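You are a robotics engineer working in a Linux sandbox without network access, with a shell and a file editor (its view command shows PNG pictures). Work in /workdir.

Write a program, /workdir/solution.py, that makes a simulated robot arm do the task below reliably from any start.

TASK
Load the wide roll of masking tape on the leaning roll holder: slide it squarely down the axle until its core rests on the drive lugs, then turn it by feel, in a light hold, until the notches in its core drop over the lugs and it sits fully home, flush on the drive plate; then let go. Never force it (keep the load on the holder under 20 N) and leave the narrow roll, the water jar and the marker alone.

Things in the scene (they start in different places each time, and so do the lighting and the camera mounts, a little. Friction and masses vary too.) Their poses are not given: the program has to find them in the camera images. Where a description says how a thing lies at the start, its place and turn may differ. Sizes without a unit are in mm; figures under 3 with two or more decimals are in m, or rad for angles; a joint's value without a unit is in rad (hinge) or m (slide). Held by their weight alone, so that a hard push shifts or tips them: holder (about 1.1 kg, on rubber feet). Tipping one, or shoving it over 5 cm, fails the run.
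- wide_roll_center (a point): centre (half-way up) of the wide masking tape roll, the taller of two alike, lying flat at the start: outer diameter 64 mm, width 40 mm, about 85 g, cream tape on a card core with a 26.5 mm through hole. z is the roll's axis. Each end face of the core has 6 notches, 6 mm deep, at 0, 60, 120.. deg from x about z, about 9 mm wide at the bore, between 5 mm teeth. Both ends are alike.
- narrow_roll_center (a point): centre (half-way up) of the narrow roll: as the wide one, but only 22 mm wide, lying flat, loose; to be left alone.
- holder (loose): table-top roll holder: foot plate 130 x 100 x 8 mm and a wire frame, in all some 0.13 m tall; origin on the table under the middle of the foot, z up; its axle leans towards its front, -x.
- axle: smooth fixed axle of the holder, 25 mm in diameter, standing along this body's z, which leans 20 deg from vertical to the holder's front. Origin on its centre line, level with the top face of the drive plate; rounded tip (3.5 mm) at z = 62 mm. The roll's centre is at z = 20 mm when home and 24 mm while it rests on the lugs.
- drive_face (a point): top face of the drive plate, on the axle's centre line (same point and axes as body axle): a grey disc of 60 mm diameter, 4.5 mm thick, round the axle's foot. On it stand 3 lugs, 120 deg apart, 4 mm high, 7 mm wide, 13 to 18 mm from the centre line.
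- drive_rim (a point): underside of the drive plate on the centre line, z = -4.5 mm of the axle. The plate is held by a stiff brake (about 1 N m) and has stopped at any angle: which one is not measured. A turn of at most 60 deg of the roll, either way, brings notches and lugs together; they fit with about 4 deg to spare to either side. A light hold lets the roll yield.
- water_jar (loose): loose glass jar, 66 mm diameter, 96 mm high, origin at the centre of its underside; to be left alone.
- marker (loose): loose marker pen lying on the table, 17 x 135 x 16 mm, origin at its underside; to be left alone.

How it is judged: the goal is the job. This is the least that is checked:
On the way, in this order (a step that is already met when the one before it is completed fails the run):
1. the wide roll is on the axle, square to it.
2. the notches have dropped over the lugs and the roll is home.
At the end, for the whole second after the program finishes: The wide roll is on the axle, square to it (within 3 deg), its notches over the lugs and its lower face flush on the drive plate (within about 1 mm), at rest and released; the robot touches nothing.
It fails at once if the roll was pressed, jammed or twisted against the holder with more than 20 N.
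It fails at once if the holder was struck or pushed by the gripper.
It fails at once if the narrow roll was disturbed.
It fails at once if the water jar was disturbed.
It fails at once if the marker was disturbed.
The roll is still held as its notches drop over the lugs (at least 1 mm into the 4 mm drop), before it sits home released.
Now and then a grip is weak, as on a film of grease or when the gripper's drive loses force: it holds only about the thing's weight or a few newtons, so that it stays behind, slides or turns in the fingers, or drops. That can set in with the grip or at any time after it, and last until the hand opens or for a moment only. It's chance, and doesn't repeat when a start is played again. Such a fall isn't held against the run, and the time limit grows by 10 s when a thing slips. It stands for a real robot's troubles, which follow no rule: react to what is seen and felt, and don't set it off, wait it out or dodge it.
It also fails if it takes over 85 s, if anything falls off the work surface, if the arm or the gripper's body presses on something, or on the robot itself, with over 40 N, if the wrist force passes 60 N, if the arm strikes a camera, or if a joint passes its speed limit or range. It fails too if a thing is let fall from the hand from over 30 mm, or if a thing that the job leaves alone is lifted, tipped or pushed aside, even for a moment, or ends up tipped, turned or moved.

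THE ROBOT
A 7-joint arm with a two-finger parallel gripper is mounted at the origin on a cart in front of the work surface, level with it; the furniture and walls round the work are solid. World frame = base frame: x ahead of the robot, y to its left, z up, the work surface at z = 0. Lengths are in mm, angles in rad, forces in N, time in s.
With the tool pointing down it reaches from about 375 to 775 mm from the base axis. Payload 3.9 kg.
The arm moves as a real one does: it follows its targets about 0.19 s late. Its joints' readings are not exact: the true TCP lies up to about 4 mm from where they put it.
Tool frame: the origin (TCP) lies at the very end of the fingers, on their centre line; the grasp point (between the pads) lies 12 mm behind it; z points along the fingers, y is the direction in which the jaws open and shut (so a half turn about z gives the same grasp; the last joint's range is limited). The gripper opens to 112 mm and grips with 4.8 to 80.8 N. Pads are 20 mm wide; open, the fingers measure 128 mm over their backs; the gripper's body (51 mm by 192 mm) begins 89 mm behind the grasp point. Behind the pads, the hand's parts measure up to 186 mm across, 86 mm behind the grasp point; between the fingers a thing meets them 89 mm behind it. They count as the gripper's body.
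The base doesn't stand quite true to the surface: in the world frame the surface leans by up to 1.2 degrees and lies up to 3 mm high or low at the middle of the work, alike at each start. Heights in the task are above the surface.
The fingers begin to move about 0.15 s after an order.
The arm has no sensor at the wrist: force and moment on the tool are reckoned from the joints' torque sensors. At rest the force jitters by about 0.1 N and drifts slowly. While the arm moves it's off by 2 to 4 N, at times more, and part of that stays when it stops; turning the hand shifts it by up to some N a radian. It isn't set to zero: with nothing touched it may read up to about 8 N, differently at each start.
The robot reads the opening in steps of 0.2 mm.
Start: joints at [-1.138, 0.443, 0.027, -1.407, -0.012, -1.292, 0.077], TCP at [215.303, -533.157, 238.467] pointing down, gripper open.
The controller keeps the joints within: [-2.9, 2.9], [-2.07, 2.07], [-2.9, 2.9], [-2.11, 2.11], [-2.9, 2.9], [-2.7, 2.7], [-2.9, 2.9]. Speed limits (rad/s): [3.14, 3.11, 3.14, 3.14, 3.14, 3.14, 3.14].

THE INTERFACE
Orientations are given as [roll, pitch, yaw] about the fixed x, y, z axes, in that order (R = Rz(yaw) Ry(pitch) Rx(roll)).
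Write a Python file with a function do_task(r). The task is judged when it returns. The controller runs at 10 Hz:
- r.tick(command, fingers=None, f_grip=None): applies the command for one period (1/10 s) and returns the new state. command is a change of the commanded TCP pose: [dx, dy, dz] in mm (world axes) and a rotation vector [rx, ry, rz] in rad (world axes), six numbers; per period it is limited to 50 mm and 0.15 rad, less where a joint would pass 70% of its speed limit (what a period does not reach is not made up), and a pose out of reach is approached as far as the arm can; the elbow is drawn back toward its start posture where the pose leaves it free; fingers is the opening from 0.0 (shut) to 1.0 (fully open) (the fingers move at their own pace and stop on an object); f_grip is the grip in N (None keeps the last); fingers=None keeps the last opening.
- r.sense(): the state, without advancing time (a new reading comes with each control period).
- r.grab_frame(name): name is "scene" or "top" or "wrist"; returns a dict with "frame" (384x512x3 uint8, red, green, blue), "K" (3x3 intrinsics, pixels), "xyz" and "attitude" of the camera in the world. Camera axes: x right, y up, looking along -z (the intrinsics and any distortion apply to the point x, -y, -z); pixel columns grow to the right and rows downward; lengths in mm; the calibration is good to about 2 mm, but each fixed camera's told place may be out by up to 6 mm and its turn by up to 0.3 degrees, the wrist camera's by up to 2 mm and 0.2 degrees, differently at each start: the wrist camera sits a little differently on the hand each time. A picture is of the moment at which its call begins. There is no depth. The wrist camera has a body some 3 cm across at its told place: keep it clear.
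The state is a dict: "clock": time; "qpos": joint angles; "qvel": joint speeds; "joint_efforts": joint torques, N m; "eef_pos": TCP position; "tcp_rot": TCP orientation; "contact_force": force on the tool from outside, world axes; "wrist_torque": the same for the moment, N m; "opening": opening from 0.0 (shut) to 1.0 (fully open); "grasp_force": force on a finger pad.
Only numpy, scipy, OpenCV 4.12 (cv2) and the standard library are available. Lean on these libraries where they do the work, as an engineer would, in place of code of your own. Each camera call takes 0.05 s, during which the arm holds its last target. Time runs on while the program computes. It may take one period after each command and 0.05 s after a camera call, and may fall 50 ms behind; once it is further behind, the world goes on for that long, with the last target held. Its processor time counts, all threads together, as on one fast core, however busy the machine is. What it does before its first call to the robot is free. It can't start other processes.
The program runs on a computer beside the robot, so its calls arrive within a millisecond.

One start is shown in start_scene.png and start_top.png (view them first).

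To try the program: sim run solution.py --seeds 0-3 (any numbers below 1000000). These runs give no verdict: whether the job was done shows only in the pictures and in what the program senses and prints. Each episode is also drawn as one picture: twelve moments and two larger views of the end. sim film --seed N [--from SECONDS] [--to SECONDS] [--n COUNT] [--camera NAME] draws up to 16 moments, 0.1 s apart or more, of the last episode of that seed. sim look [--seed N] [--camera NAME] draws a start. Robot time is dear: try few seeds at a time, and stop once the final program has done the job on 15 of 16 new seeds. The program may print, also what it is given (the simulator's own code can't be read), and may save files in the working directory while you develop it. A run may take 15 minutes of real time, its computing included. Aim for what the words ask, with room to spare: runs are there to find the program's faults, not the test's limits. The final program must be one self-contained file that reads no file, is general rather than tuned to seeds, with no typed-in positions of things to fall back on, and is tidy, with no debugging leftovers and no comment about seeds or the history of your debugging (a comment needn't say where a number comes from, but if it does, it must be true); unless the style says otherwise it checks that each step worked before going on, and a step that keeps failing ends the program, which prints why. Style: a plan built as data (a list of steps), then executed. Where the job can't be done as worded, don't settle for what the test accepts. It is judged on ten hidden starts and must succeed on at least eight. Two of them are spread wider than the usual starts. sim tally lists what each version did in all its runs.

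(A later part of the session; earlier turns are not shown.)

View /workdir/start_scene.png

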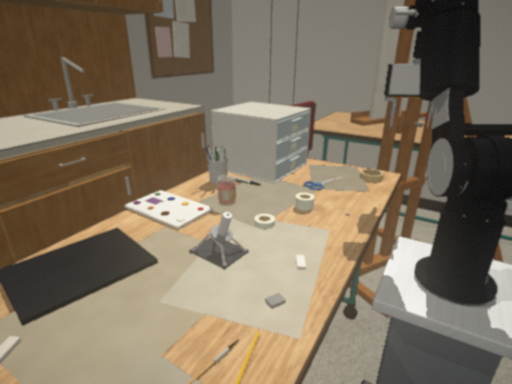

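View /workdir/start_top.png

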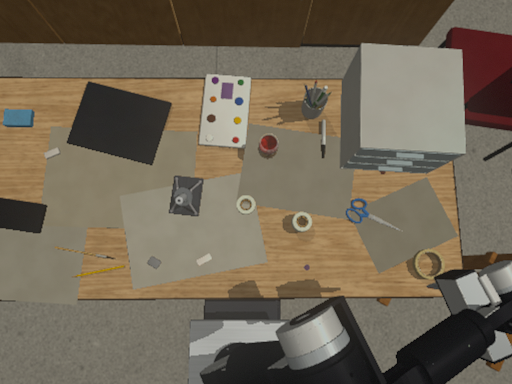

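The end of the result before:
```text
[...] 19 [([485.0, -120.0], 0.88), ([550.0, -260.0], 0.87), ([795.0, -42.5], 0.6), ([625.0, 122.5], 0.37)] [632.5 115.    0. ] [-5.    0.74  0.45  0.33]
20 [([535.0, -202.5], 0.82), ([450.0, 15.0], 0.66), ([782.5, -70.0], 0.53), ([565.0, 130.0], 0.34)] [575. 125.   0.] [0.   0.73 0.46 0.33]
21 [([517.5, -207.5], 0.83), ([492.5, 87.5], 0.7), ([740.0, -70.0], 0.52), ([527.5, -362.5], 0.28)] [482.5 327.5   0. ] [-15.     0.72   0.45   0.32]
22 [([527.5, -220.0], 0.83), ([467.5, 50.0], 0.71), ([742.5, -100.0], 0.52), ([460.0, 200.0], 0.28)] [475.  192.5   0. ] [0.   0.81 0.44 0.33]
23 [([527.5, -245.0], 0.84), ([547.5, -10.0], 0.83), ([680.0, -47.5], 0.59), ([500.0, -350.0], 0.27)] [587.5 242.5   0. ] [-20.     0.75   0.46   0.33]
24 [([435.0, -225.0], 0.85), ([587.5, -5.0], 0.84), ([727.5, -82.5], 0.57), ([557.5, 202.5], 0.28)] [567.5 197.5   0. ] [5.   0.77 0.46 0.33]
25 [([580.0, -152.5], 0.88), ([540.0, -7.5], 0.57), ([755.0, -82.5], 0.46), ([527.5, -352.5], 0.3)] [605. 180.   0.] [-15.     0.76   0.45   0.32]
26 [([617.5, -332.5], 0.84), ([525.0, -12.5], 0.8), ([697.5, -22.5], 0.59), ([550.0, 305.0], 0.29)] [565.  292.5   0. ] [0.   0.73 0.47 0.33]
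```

```bash
cd /workdir; cat lib0.py > p1.py; cat >> p1.py <<'E'
import pickle
DOWN=Rot.from_euler("x",np.pi)
class Arm:
    def __init__(s,r):
        s.r=r; s.s=r.sense(); s.p=s.s['eef_pos'].copy(); s.R=Rot.from_euler('xyz',s.s['tcp_rot']); s.log=[]
    def step(s,p,R,**k):
        s.s=s.r.tick(np.r_[p-s.p,(R*s.R.inv()).as_rotvec()],**k); s.p=p.copy(); s.R=R; s.log.append((s.s,p.copy(),R.as_quat()))
    def move(s,p,R,v=250,w=.8):
        p0,R0=s.p.copy(),s.R; rv=(R*R0.inv()).as_rotvec()
        n=int(np.ceil(max(np.linalg.norm(p-p0)/v,np.linalg.norm(rv)/w)*10))+3
        for i in range(1,n+1):
            t=i/n; t=t*t*(3-2*t); s.step(p0+(p-p0)*t,Rot.from_rotvec(rv*t)*R0)
    def wait(s,n,**k):
        for _ in range(n): s.step(s.p,s.R,**k)
def do_task(r):
    a=Arm(r); D={'top':r.grab_frame('top'),'scene':r.grab_frame('scene'),'w':[]}
    v=View(D['top']); rolls=spot_rolls(v); H=spot_holder(v); D['rolls']=rolls; D['H']=H
    def snap(n):
        a.wait(5); D['w'].append((n,r.grab_frame('wrist'),r.sense()))
    a.move(np.array([420,-300,260.]),Rot.from_euler('z',-.5)*DOWN)
    for p,_ in sorted(rolls[:2],key=lambda q:q[0][1]):
        a.move(np.r_[p[:2]+[-30,0],130],DOWN); snap('roll')
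    Rh=Rot.from_euler('z',H[1]); Ra=Rh*Rot.from_euler('y',-np.radians(20)); ax=Ra.apply([0,0,1])
    tip=H[0]+Rh.apply([-25,0,130])
    a.move(a.p+[0,0,70],DOWN)
    a.move(tip+ax*70,Ra*DOWN); snap('h0')
    a.move(tip+ax*35,Ra*DOWN); snap('h1')
    a.move(tip+ax*35,Ra*Rot.from_euler('z',1.4)*DOWN); snap('h2')
    a.move(tip+ax*35,Ra*Rot.from_euler('z',-1.4)*DOWN); snap('h3')
    D['log']=a.log
    tag="%d"%(abs(D['top']['xyz'][0])*1000); print(tag)
    pickle.dump(D,open(f"/workdir/data/a_{tag}.pkl","wb"))
E
sim run p1.py --seeds 0-1; sim run p1.py --seeds 15;  sim run p1.py --seeds 20; python3 -c "
import pickle,glob,cv2,numpy as np
R=[]
for f in sorted(glob.glob('data/a_*')):
    D=pickle.load(open(f,'rb')); R.append(np.vstack([w[1]['frame'][...,::-1] for w in D['w']]))
cv2.imwrite('m.png',np.hstack(R))"
```

View /workdir/m.png

```text
seed 0: ran (17.47 s, 0.38 s of it while the program computed)
  peaks (forces smoothed over 0.04 s; joint_speed as a share of its limit): {'wrist_N': 1.25, 'joint_speed': 0.38}
  printed:
    328090
seed 1: ran (17.26 s, 0.36 s of it while the program computed)
  peaks (forces smoothed over 0.04 s; joint_speed as a share of its limit): {'wrist_N': 1.26, 'joint_speed': 0.3}
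  printed:
    327863
seed 0 drawn, picture: /workdir/pics/film_4_0.png
seed 1 drawn, picture: /workdir/pics/film_4_1.png
2 run
seed 15: ran (17.43 s, 0.33 s of it while the program computed)
  peaks (forces smoothed over 0.04 s; joint_speed as a share of its limit): {'wrist_N': 1.32, 'joint_speed': 0.41}
  printed:
    307978
seed 15 drawn, picture: /workdir/pics/film_5_15.png
1 run
seed 20: ran (17.06 s, 0.36 s of it while the program computed)
  peaks (forces smoothed over 0.04 s; joint_speed as a share of its limit): {'wrist_N': 1.28, 'joint_speed': 0.6}
  printed:
    334519
seed 20 drawn, picture: /workdir/pics/film_6_20.png
1 run
```

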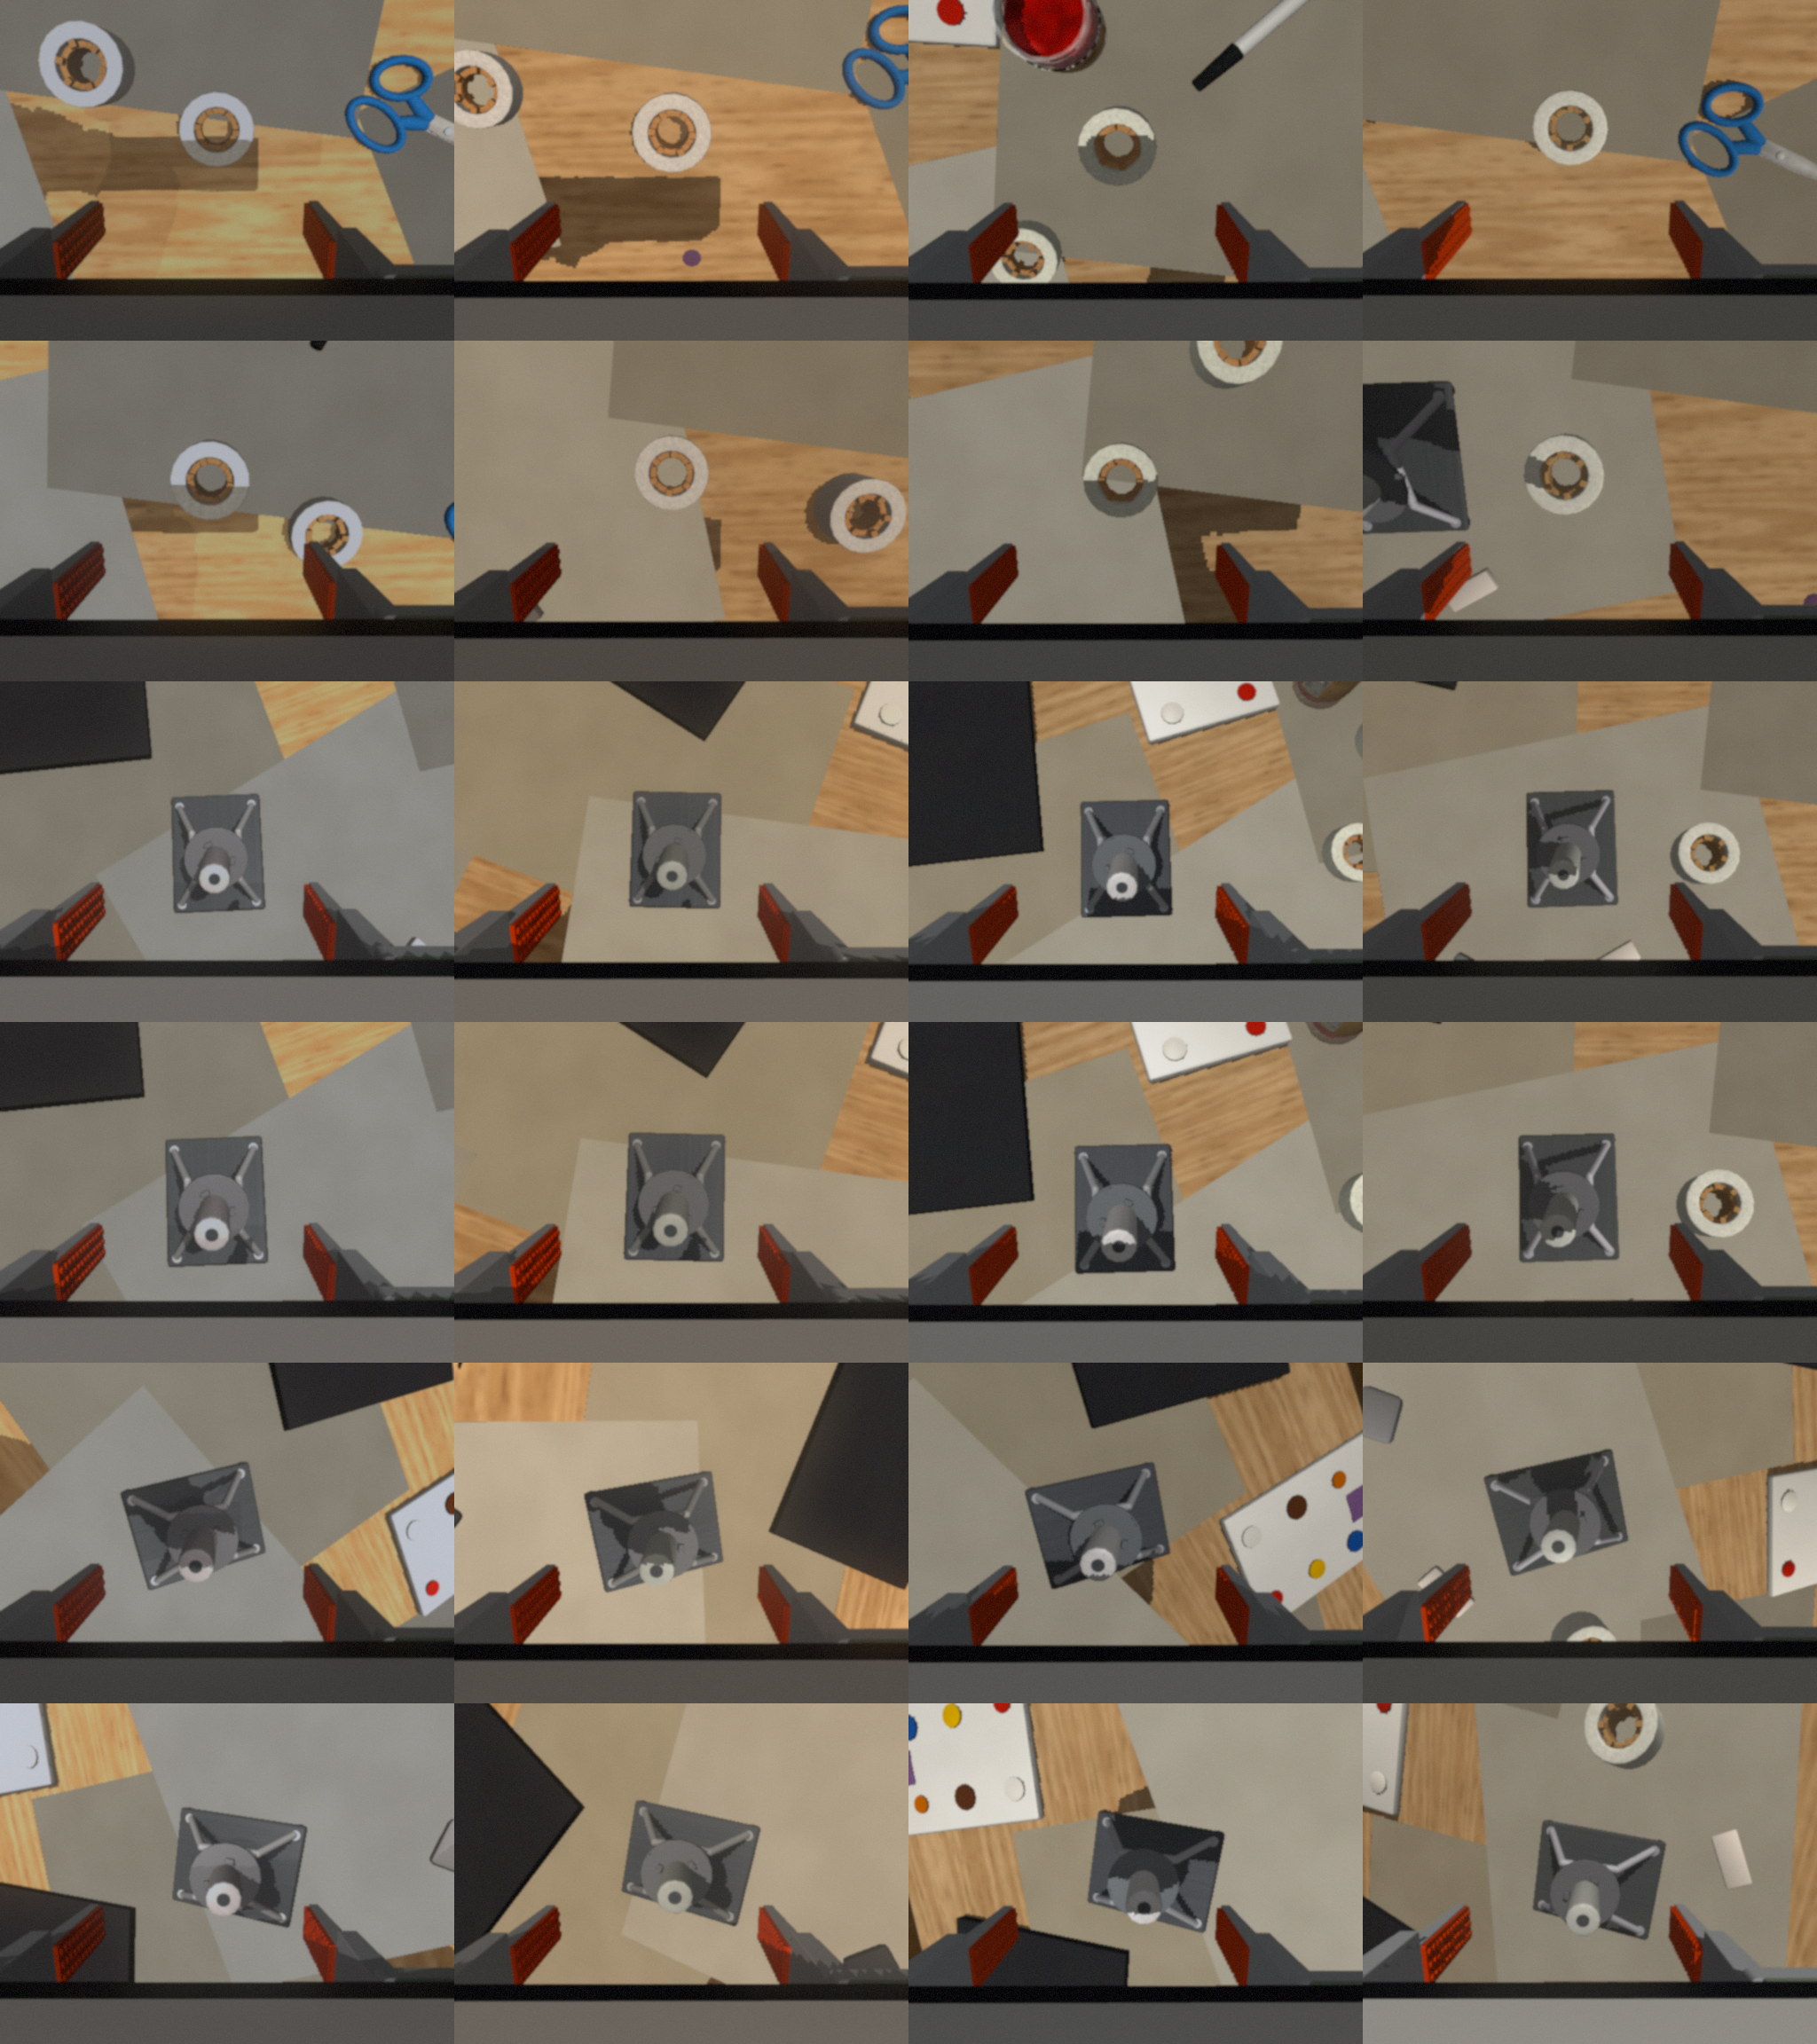

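```bash
cd /workdir; cat > plot.py <<'E'
import cv2,numpy as np
COL=[(0,0,220),(0,160,0),(220,0,0),(0,0,0),(200,0,200),(0,160,200)]
def plot(t,panels,fn='g.png',W=1500,H=190):
    out=[]; t=np.array(t)
    for name,Y in panels:
        Y=np.array(Y,float).reshape(len(t),-1); im=np.full((H,W,3),255,np.uint8)
        lo,hi=np.nanmin(Y),np.nanmax(Y); hi+=1e-9
        X=60+(t-t[0])/(t[-1]-t[0])*(W-70); f=lambda y:H-15-(y-lo)/(hi-lo)*(H-30)
        for v in np.linspace(lo,hi,5):
            cv2.line(im,(60,int(f(v))),(W,int(f(v))),(220,)*3); cv2.putText(im,'%.3g'%v,(0,int(f(v))+4),0,.4,(0,0,0))
        for v in range(int(t[0])+1,int(t[-1])+1):
            x=int(np.interp(v,t,X)); cv2.line(im,(x,0),(x,H),(230,)*3); cv2.putText(im,str(v),(x,H-2),0,.35,(0,0,0))
        for k in range(Y.shape[1]):
            ok=np.isfinite(Y[:,k]); cv2.polylines(im,[np.c_[X,f(Y[:,k])][ok].astype(np.int32)],False,COL[k%6],1,cv2.LINE_AA)
        cv2.putText(im,name,(70,12),0,.5,(0,0,0)); out.append(im)
    cv2.imwrite(fn,np.vstack(out))
E
python3 -c "
import pickle,glob,cv2,numpy as np
from plot import *
from scipy.spatial.transform import Rotation as Rot
R=[]
for f in sorted(glob.glob('data/a_*')):
    D=pickle.load(open(f,'rb')); R.append(np.vstack([cv2.resize(D['w'][k][1]['frame'][y:y+160,160:320,::-1],None,fx=3,fy=3,interpolation=cv2.INTER_CUBIC) for k,y in ((0,70),(3,130),(4,100),(5,110))]))
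cv2.imwrite('m.png',np.hstack(R))
L=D['log']; t=[l[0]['clock'] for l in L]
plot(t,[('p',[l[0]['eef_pos'] for l in L]),('err',[np.clip(l[0]['eef_pos']-l[1],-2,2) for l in L]),('rerr',[np.clip((Rot.from_euler('xyz',l[0]['tcp_rot'])*Rot.from_quat(l[2]).inv()).as_rotvec(),-.005,.005) for l in L]),('F',[l[0]['contact_force'] for l in L]),('T',[l[0]['wrist_torque'] for l in L]),('j7',[l[0]['joint_efforts'][6] for l in L])])
for w in D['w']:
    s=w[2];Rt=Rot.from_euler('xyz',s['tcp_rot']); print(Rt.inv().apply(w[1]['xyz']-s['eef_pos']),(Rt.inv()*Rot.from_euler('xyz',w[1]['attitude'])).as_euler('xyz'),s['qpos'].round(2))
"
```

View /workdir/m.png

View /workdir/g.png

```text
[  74.25208781   13.06777074 -190.81418112] [2.89953844e+00 1.35456331e-03 1.57019928e+00] [-0.55  0.44  0.18 -1.71 -0.09 -1.   -0.34]
[  74.29353537   13.00147198 -190.33428198] [2.89891714e+00 6.40790694e-04 1.57103561e+00] [ 0.05  0.24  0.09 -2.02 -0.03 -0.88  0.16]
[  73.87816926   12.8913429  -190.68592975] [ 2.89876922e+00 -2.77658634e-04  1.57040692e+00] [ 0.98  0.09 -0.39 -2.11 -0.25 -0.68  0.77]
[  73.96648997   12.91912794 -190.39700614] [2.89883412e+00 7.06904683e-04 1.57036126e+00] [ 1.06  0.21 -0.52 -2.11 -0.14 -0.56  0.67]
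[  73.97113462   12.93949829 -190.36764029] [2.89895849e+00 5.82456030e-04 1.57072258e+00] [ 1.09  0.22 -0.55 -2.11 -0.15 -0.56 -0.71]
[  74.00503665   12.9759372  -190.34688709] [2.89889763e+00 7.26208087e-04 1.57039797e+00] [ 1.44  0.59 -1.17 -1.98  0.67 -0.67  1.35]
```

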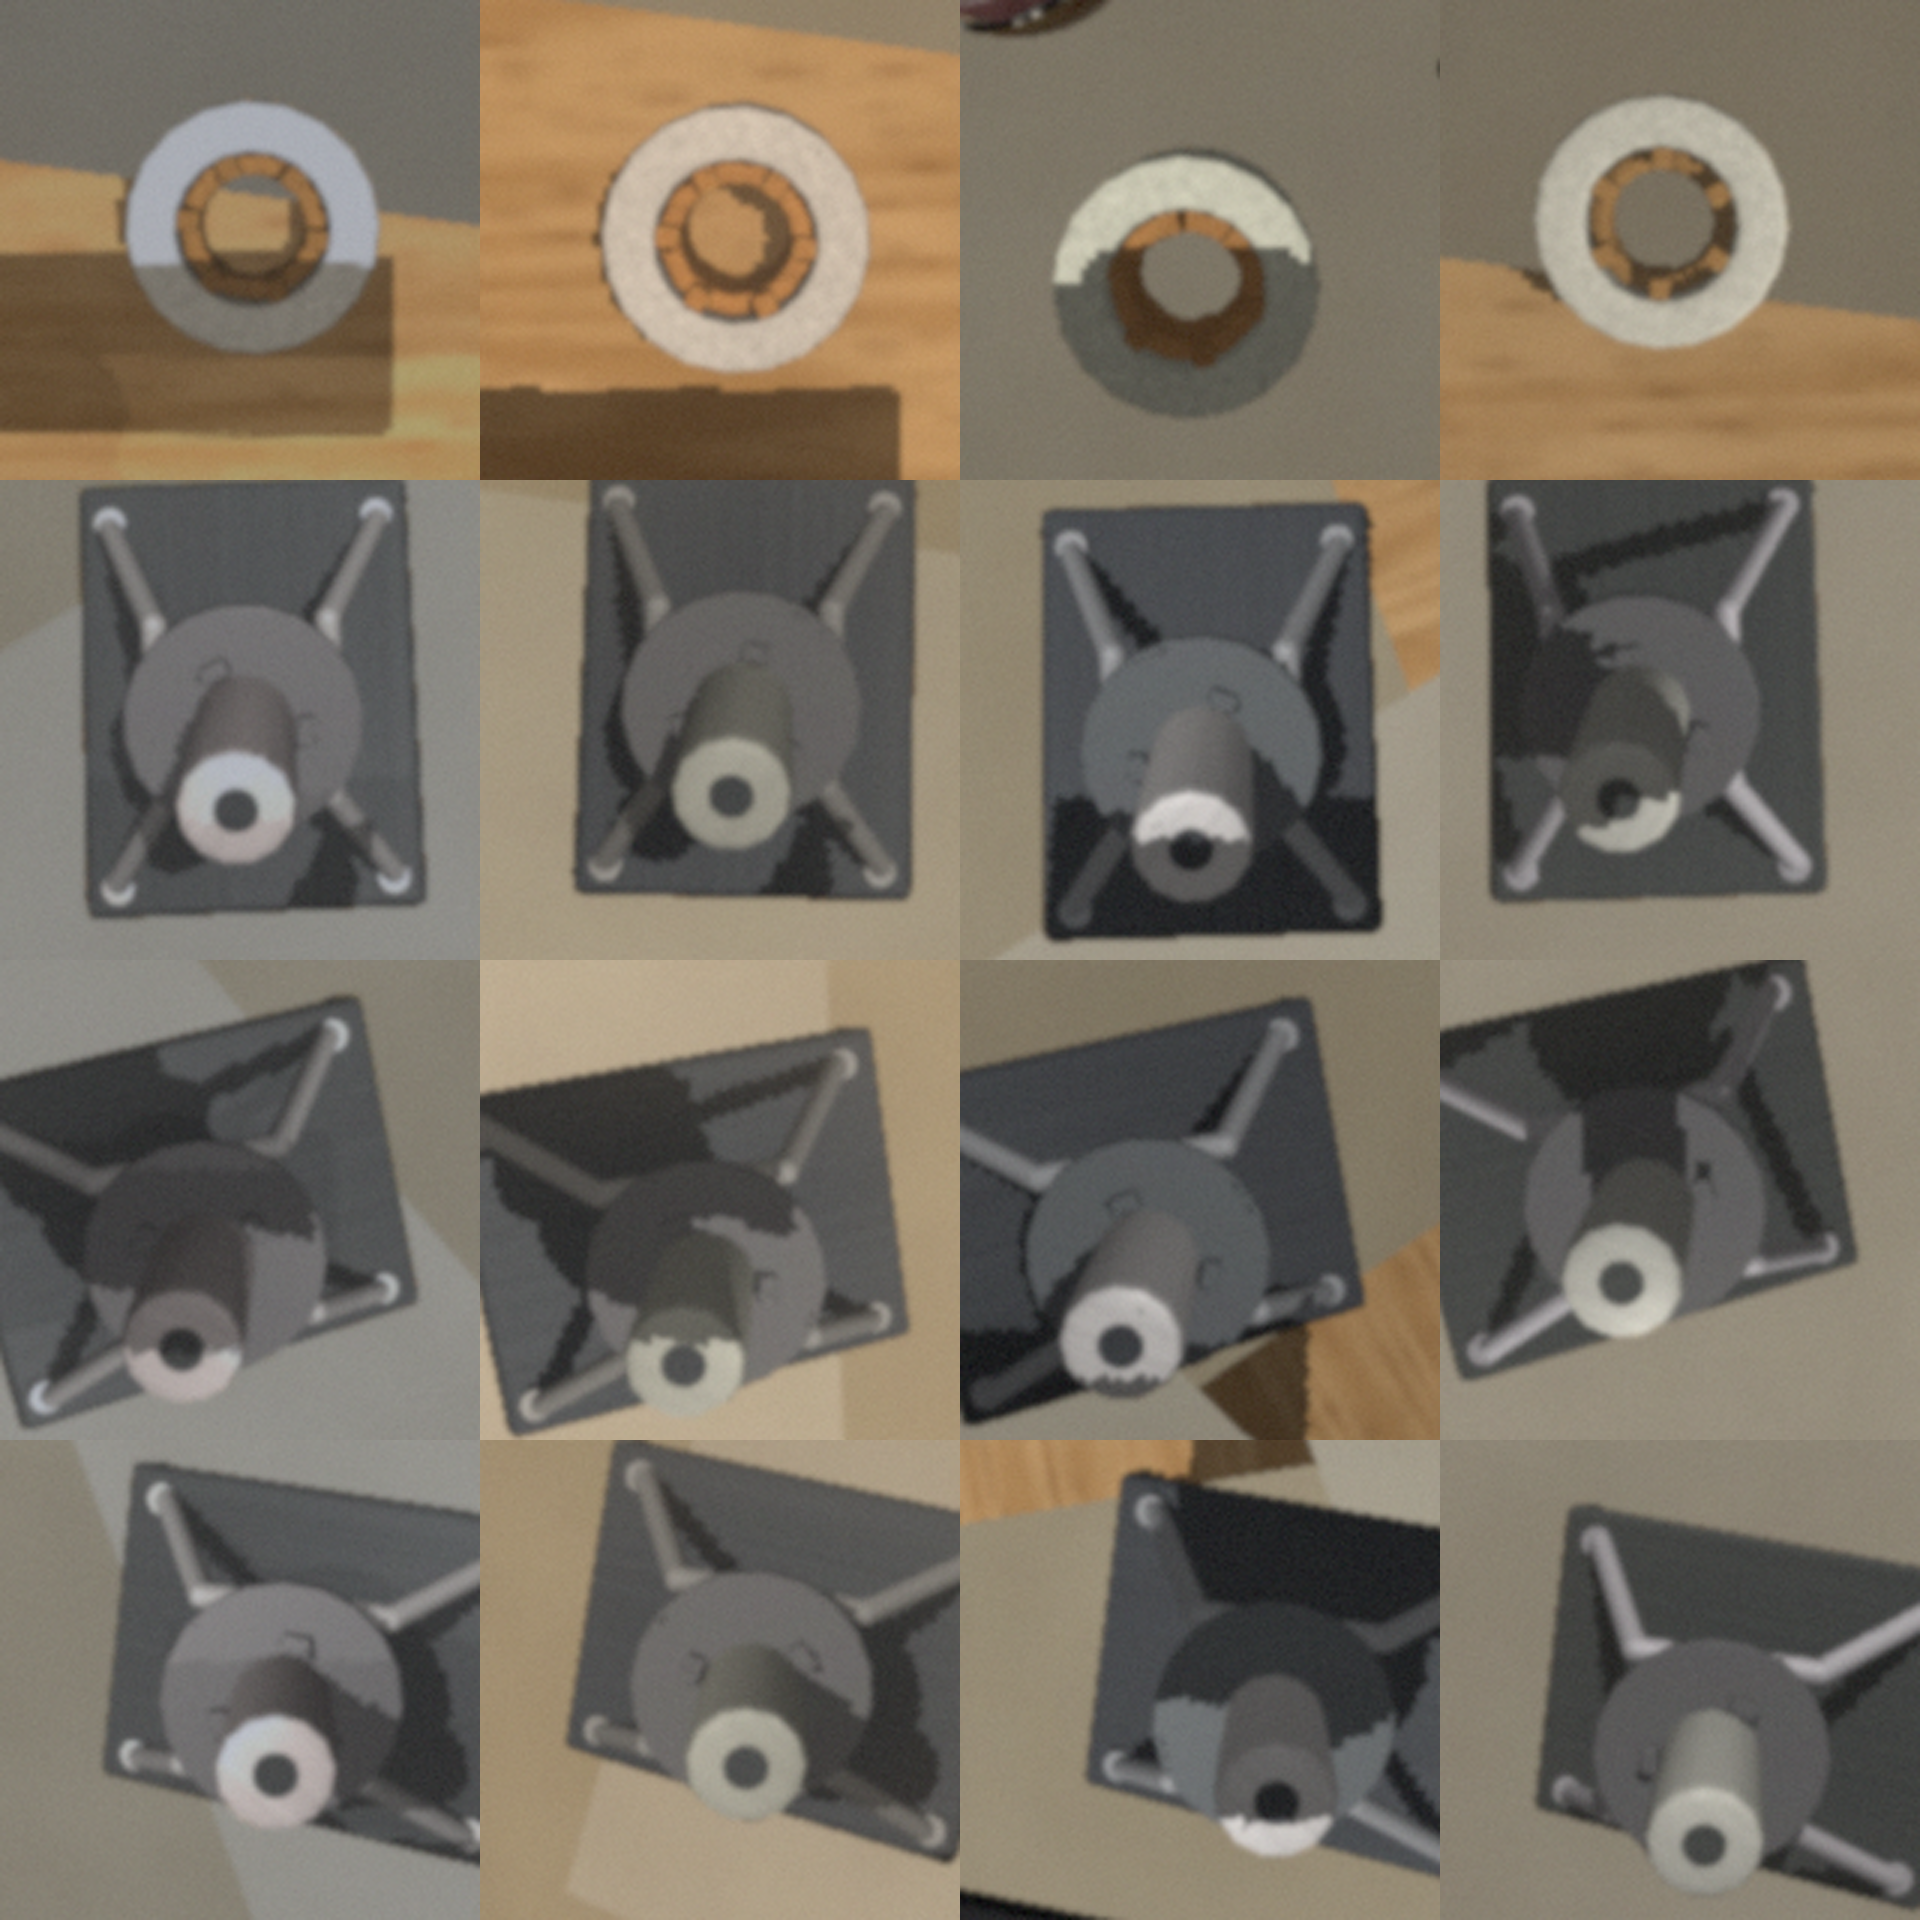

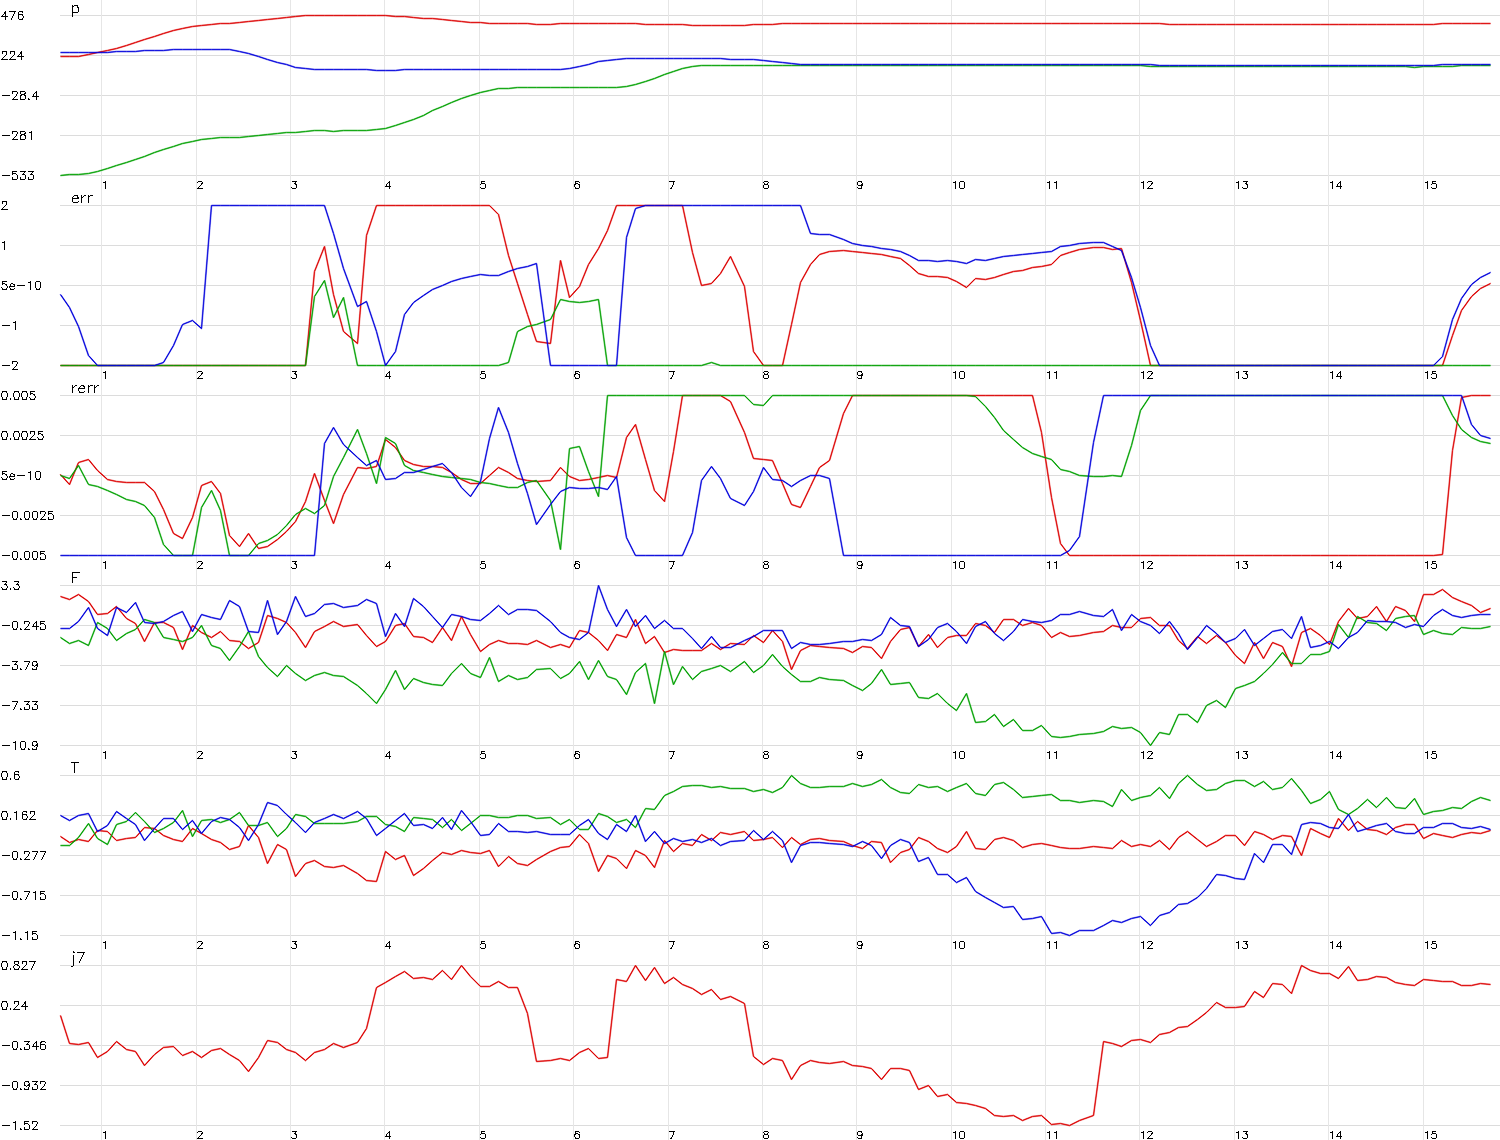

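```bash
cd /workdir; cat > kin.py <<'E'
import pickle,glob,numpy as np
from scipy.spatial.transform import Rotation as Rot
from scipy.optimize import least_squares
from plot import *
S=[l[0] for f in sorted(glob.glob('data/a_*')) for l in pickle.load(open(f,'rb'))['log']]
Q=np.array([s['qpos'] for s in S]);P=np.array([s['eef_pos'] for s in S]);RR=Rot.from_euler('xyz',[s['tcp_rot'] for s in S])
def fk(x,sg):
    R=Rot.identity(len(Q));p=np.zeros((len(Q),3))
    for i,a in enumerate('zyzyzyz'):
        R=R*Rot.from_euler(a,Q[:,i]*sg[i]); p=p+R.apply(x[3*i:3*i+3])
    return p,R*Rot.from_rotvec(x[21:24])
import itertools
B=[]
for sg in itertools.product([1,-1],repeat=7):
    _,R=fk(np.zeros(24),sg); d=R.inv()*RR; B.append(((d*d[0].inv()).magnitude().max(),sg,d[0].as_rotvec()))
B.sort(key=lambda b:b[0]); print(B[:3])
sg=B[0][1]
def res(x):
    p,R=fk(x,sg); return np.r_[(p-P).ravel(),(R*RR.inv()).as_rotvec().ravel()*300,1e-3*x[:21]*np.tile([10,10,1],7)]
o=least_squares(res,np.r_[np.zeros(21),B[0][2]]); print(o.x.reshape(-1,3).round(2),np.abs(o.fun[:-21]).max())
for f in sorted(glob.glob('data/a_*')):
    D=pickle.load(open(f,'rb')); print(D['H'],[w[2]['qpos'][3].round(2) for w in D['w']])
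L=pickle.load(open('data/a_327863.pkl','rb'))['log']; t=[l[0]['clock'] for l in L]
plot(t,[('p',[l[0]['eef_pos'] for l in L]),('err',[np.clip(l[0]['eef_pos']-l[1],-4,4) for l in L]),('rerr',[np.clip((Rot.from_euler('xyz',l[0]['tcp_rot'])*Rot.from_quat(l[2]).inv()).as_rotvec(),-.01,.01) for l in L]),('F',[l[0]['contact_force'] for l in L]),('T',[l[0]['wrist_torque'] for l in L]),('q',[l[0]['qpos'] for l in L])])
E
python3 kin.py
```

View /workdir/g.png

```text
[(np.float64(1.3286205121006309e-15), (1, 1, 1, -1, 1, -1, 1), array([ 3.55684246e-16, -5.49748023e-16, -3.14159265e+00])), (np.float64(0.7130368942006691), (1, -1, 1, 1, 1, 1, 1), array([-4.20268185e-03, -2.17866125e-04, -3.14158983e+00])), (np.float64(1.3588920942533502), (1, 1, 1, -1, -1, -1, 1), array([-2.80365555e-03, -3.63280555e-02,  3.13471643e+00]))]
[[  0.    38.2  276.63]
 [ -0.    38.2  232.81]
 [  0.   -34.35 232.81]
 [  0.   -34.35 193.45]
 [  0.   -23.15 193.45]
 [ -0.   -23.15 175.7 ]
 [ -0.    -0.   175.7 ]
 [ -0.    -0.    -3.14]] 9.736481450772771e-05
(array([522.5, 275. ,   0. ]), np.float64(-0.3490658503988659), 0.6962468360144659, 0.4728580947667972) [np.float64(-1.8), np.float64(-1.74), np.float64(-1.8), np.float64(-1.82), np.float64(-1.84), np.float64(-1.71)]
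(array([517.5, 300. ,   0. ]), np.float64(0.3490658503988659), 0.7911075116209916, 0.4606994981649999) [np.float64(-1.94), np.float64(-1.95), np.float64(-1.95), np.float64(-1.95), np.float64(-1.97), np.float64(-1.83)]
(array([617.5, 220. ,   0. ]), np.float64(-0.3490658503988659), 0.7954850539291114, 0.46063986220944103) [np.float64(-1.47), np.float64(-1.81), np.float64(-1.66), np.float64(-1.67), np.float64(-1.71), np.float64(-1.57)]
(array([460., 160.,   0.]), np.float64(0.0), 0.851024856089046, 0.473881210997985) [np.float64(-1.71), np.float64(-2.02), np.float64(-2.11), np.float64(-2.11), np.float64(-2.11), np.float64(-1.98)]
```

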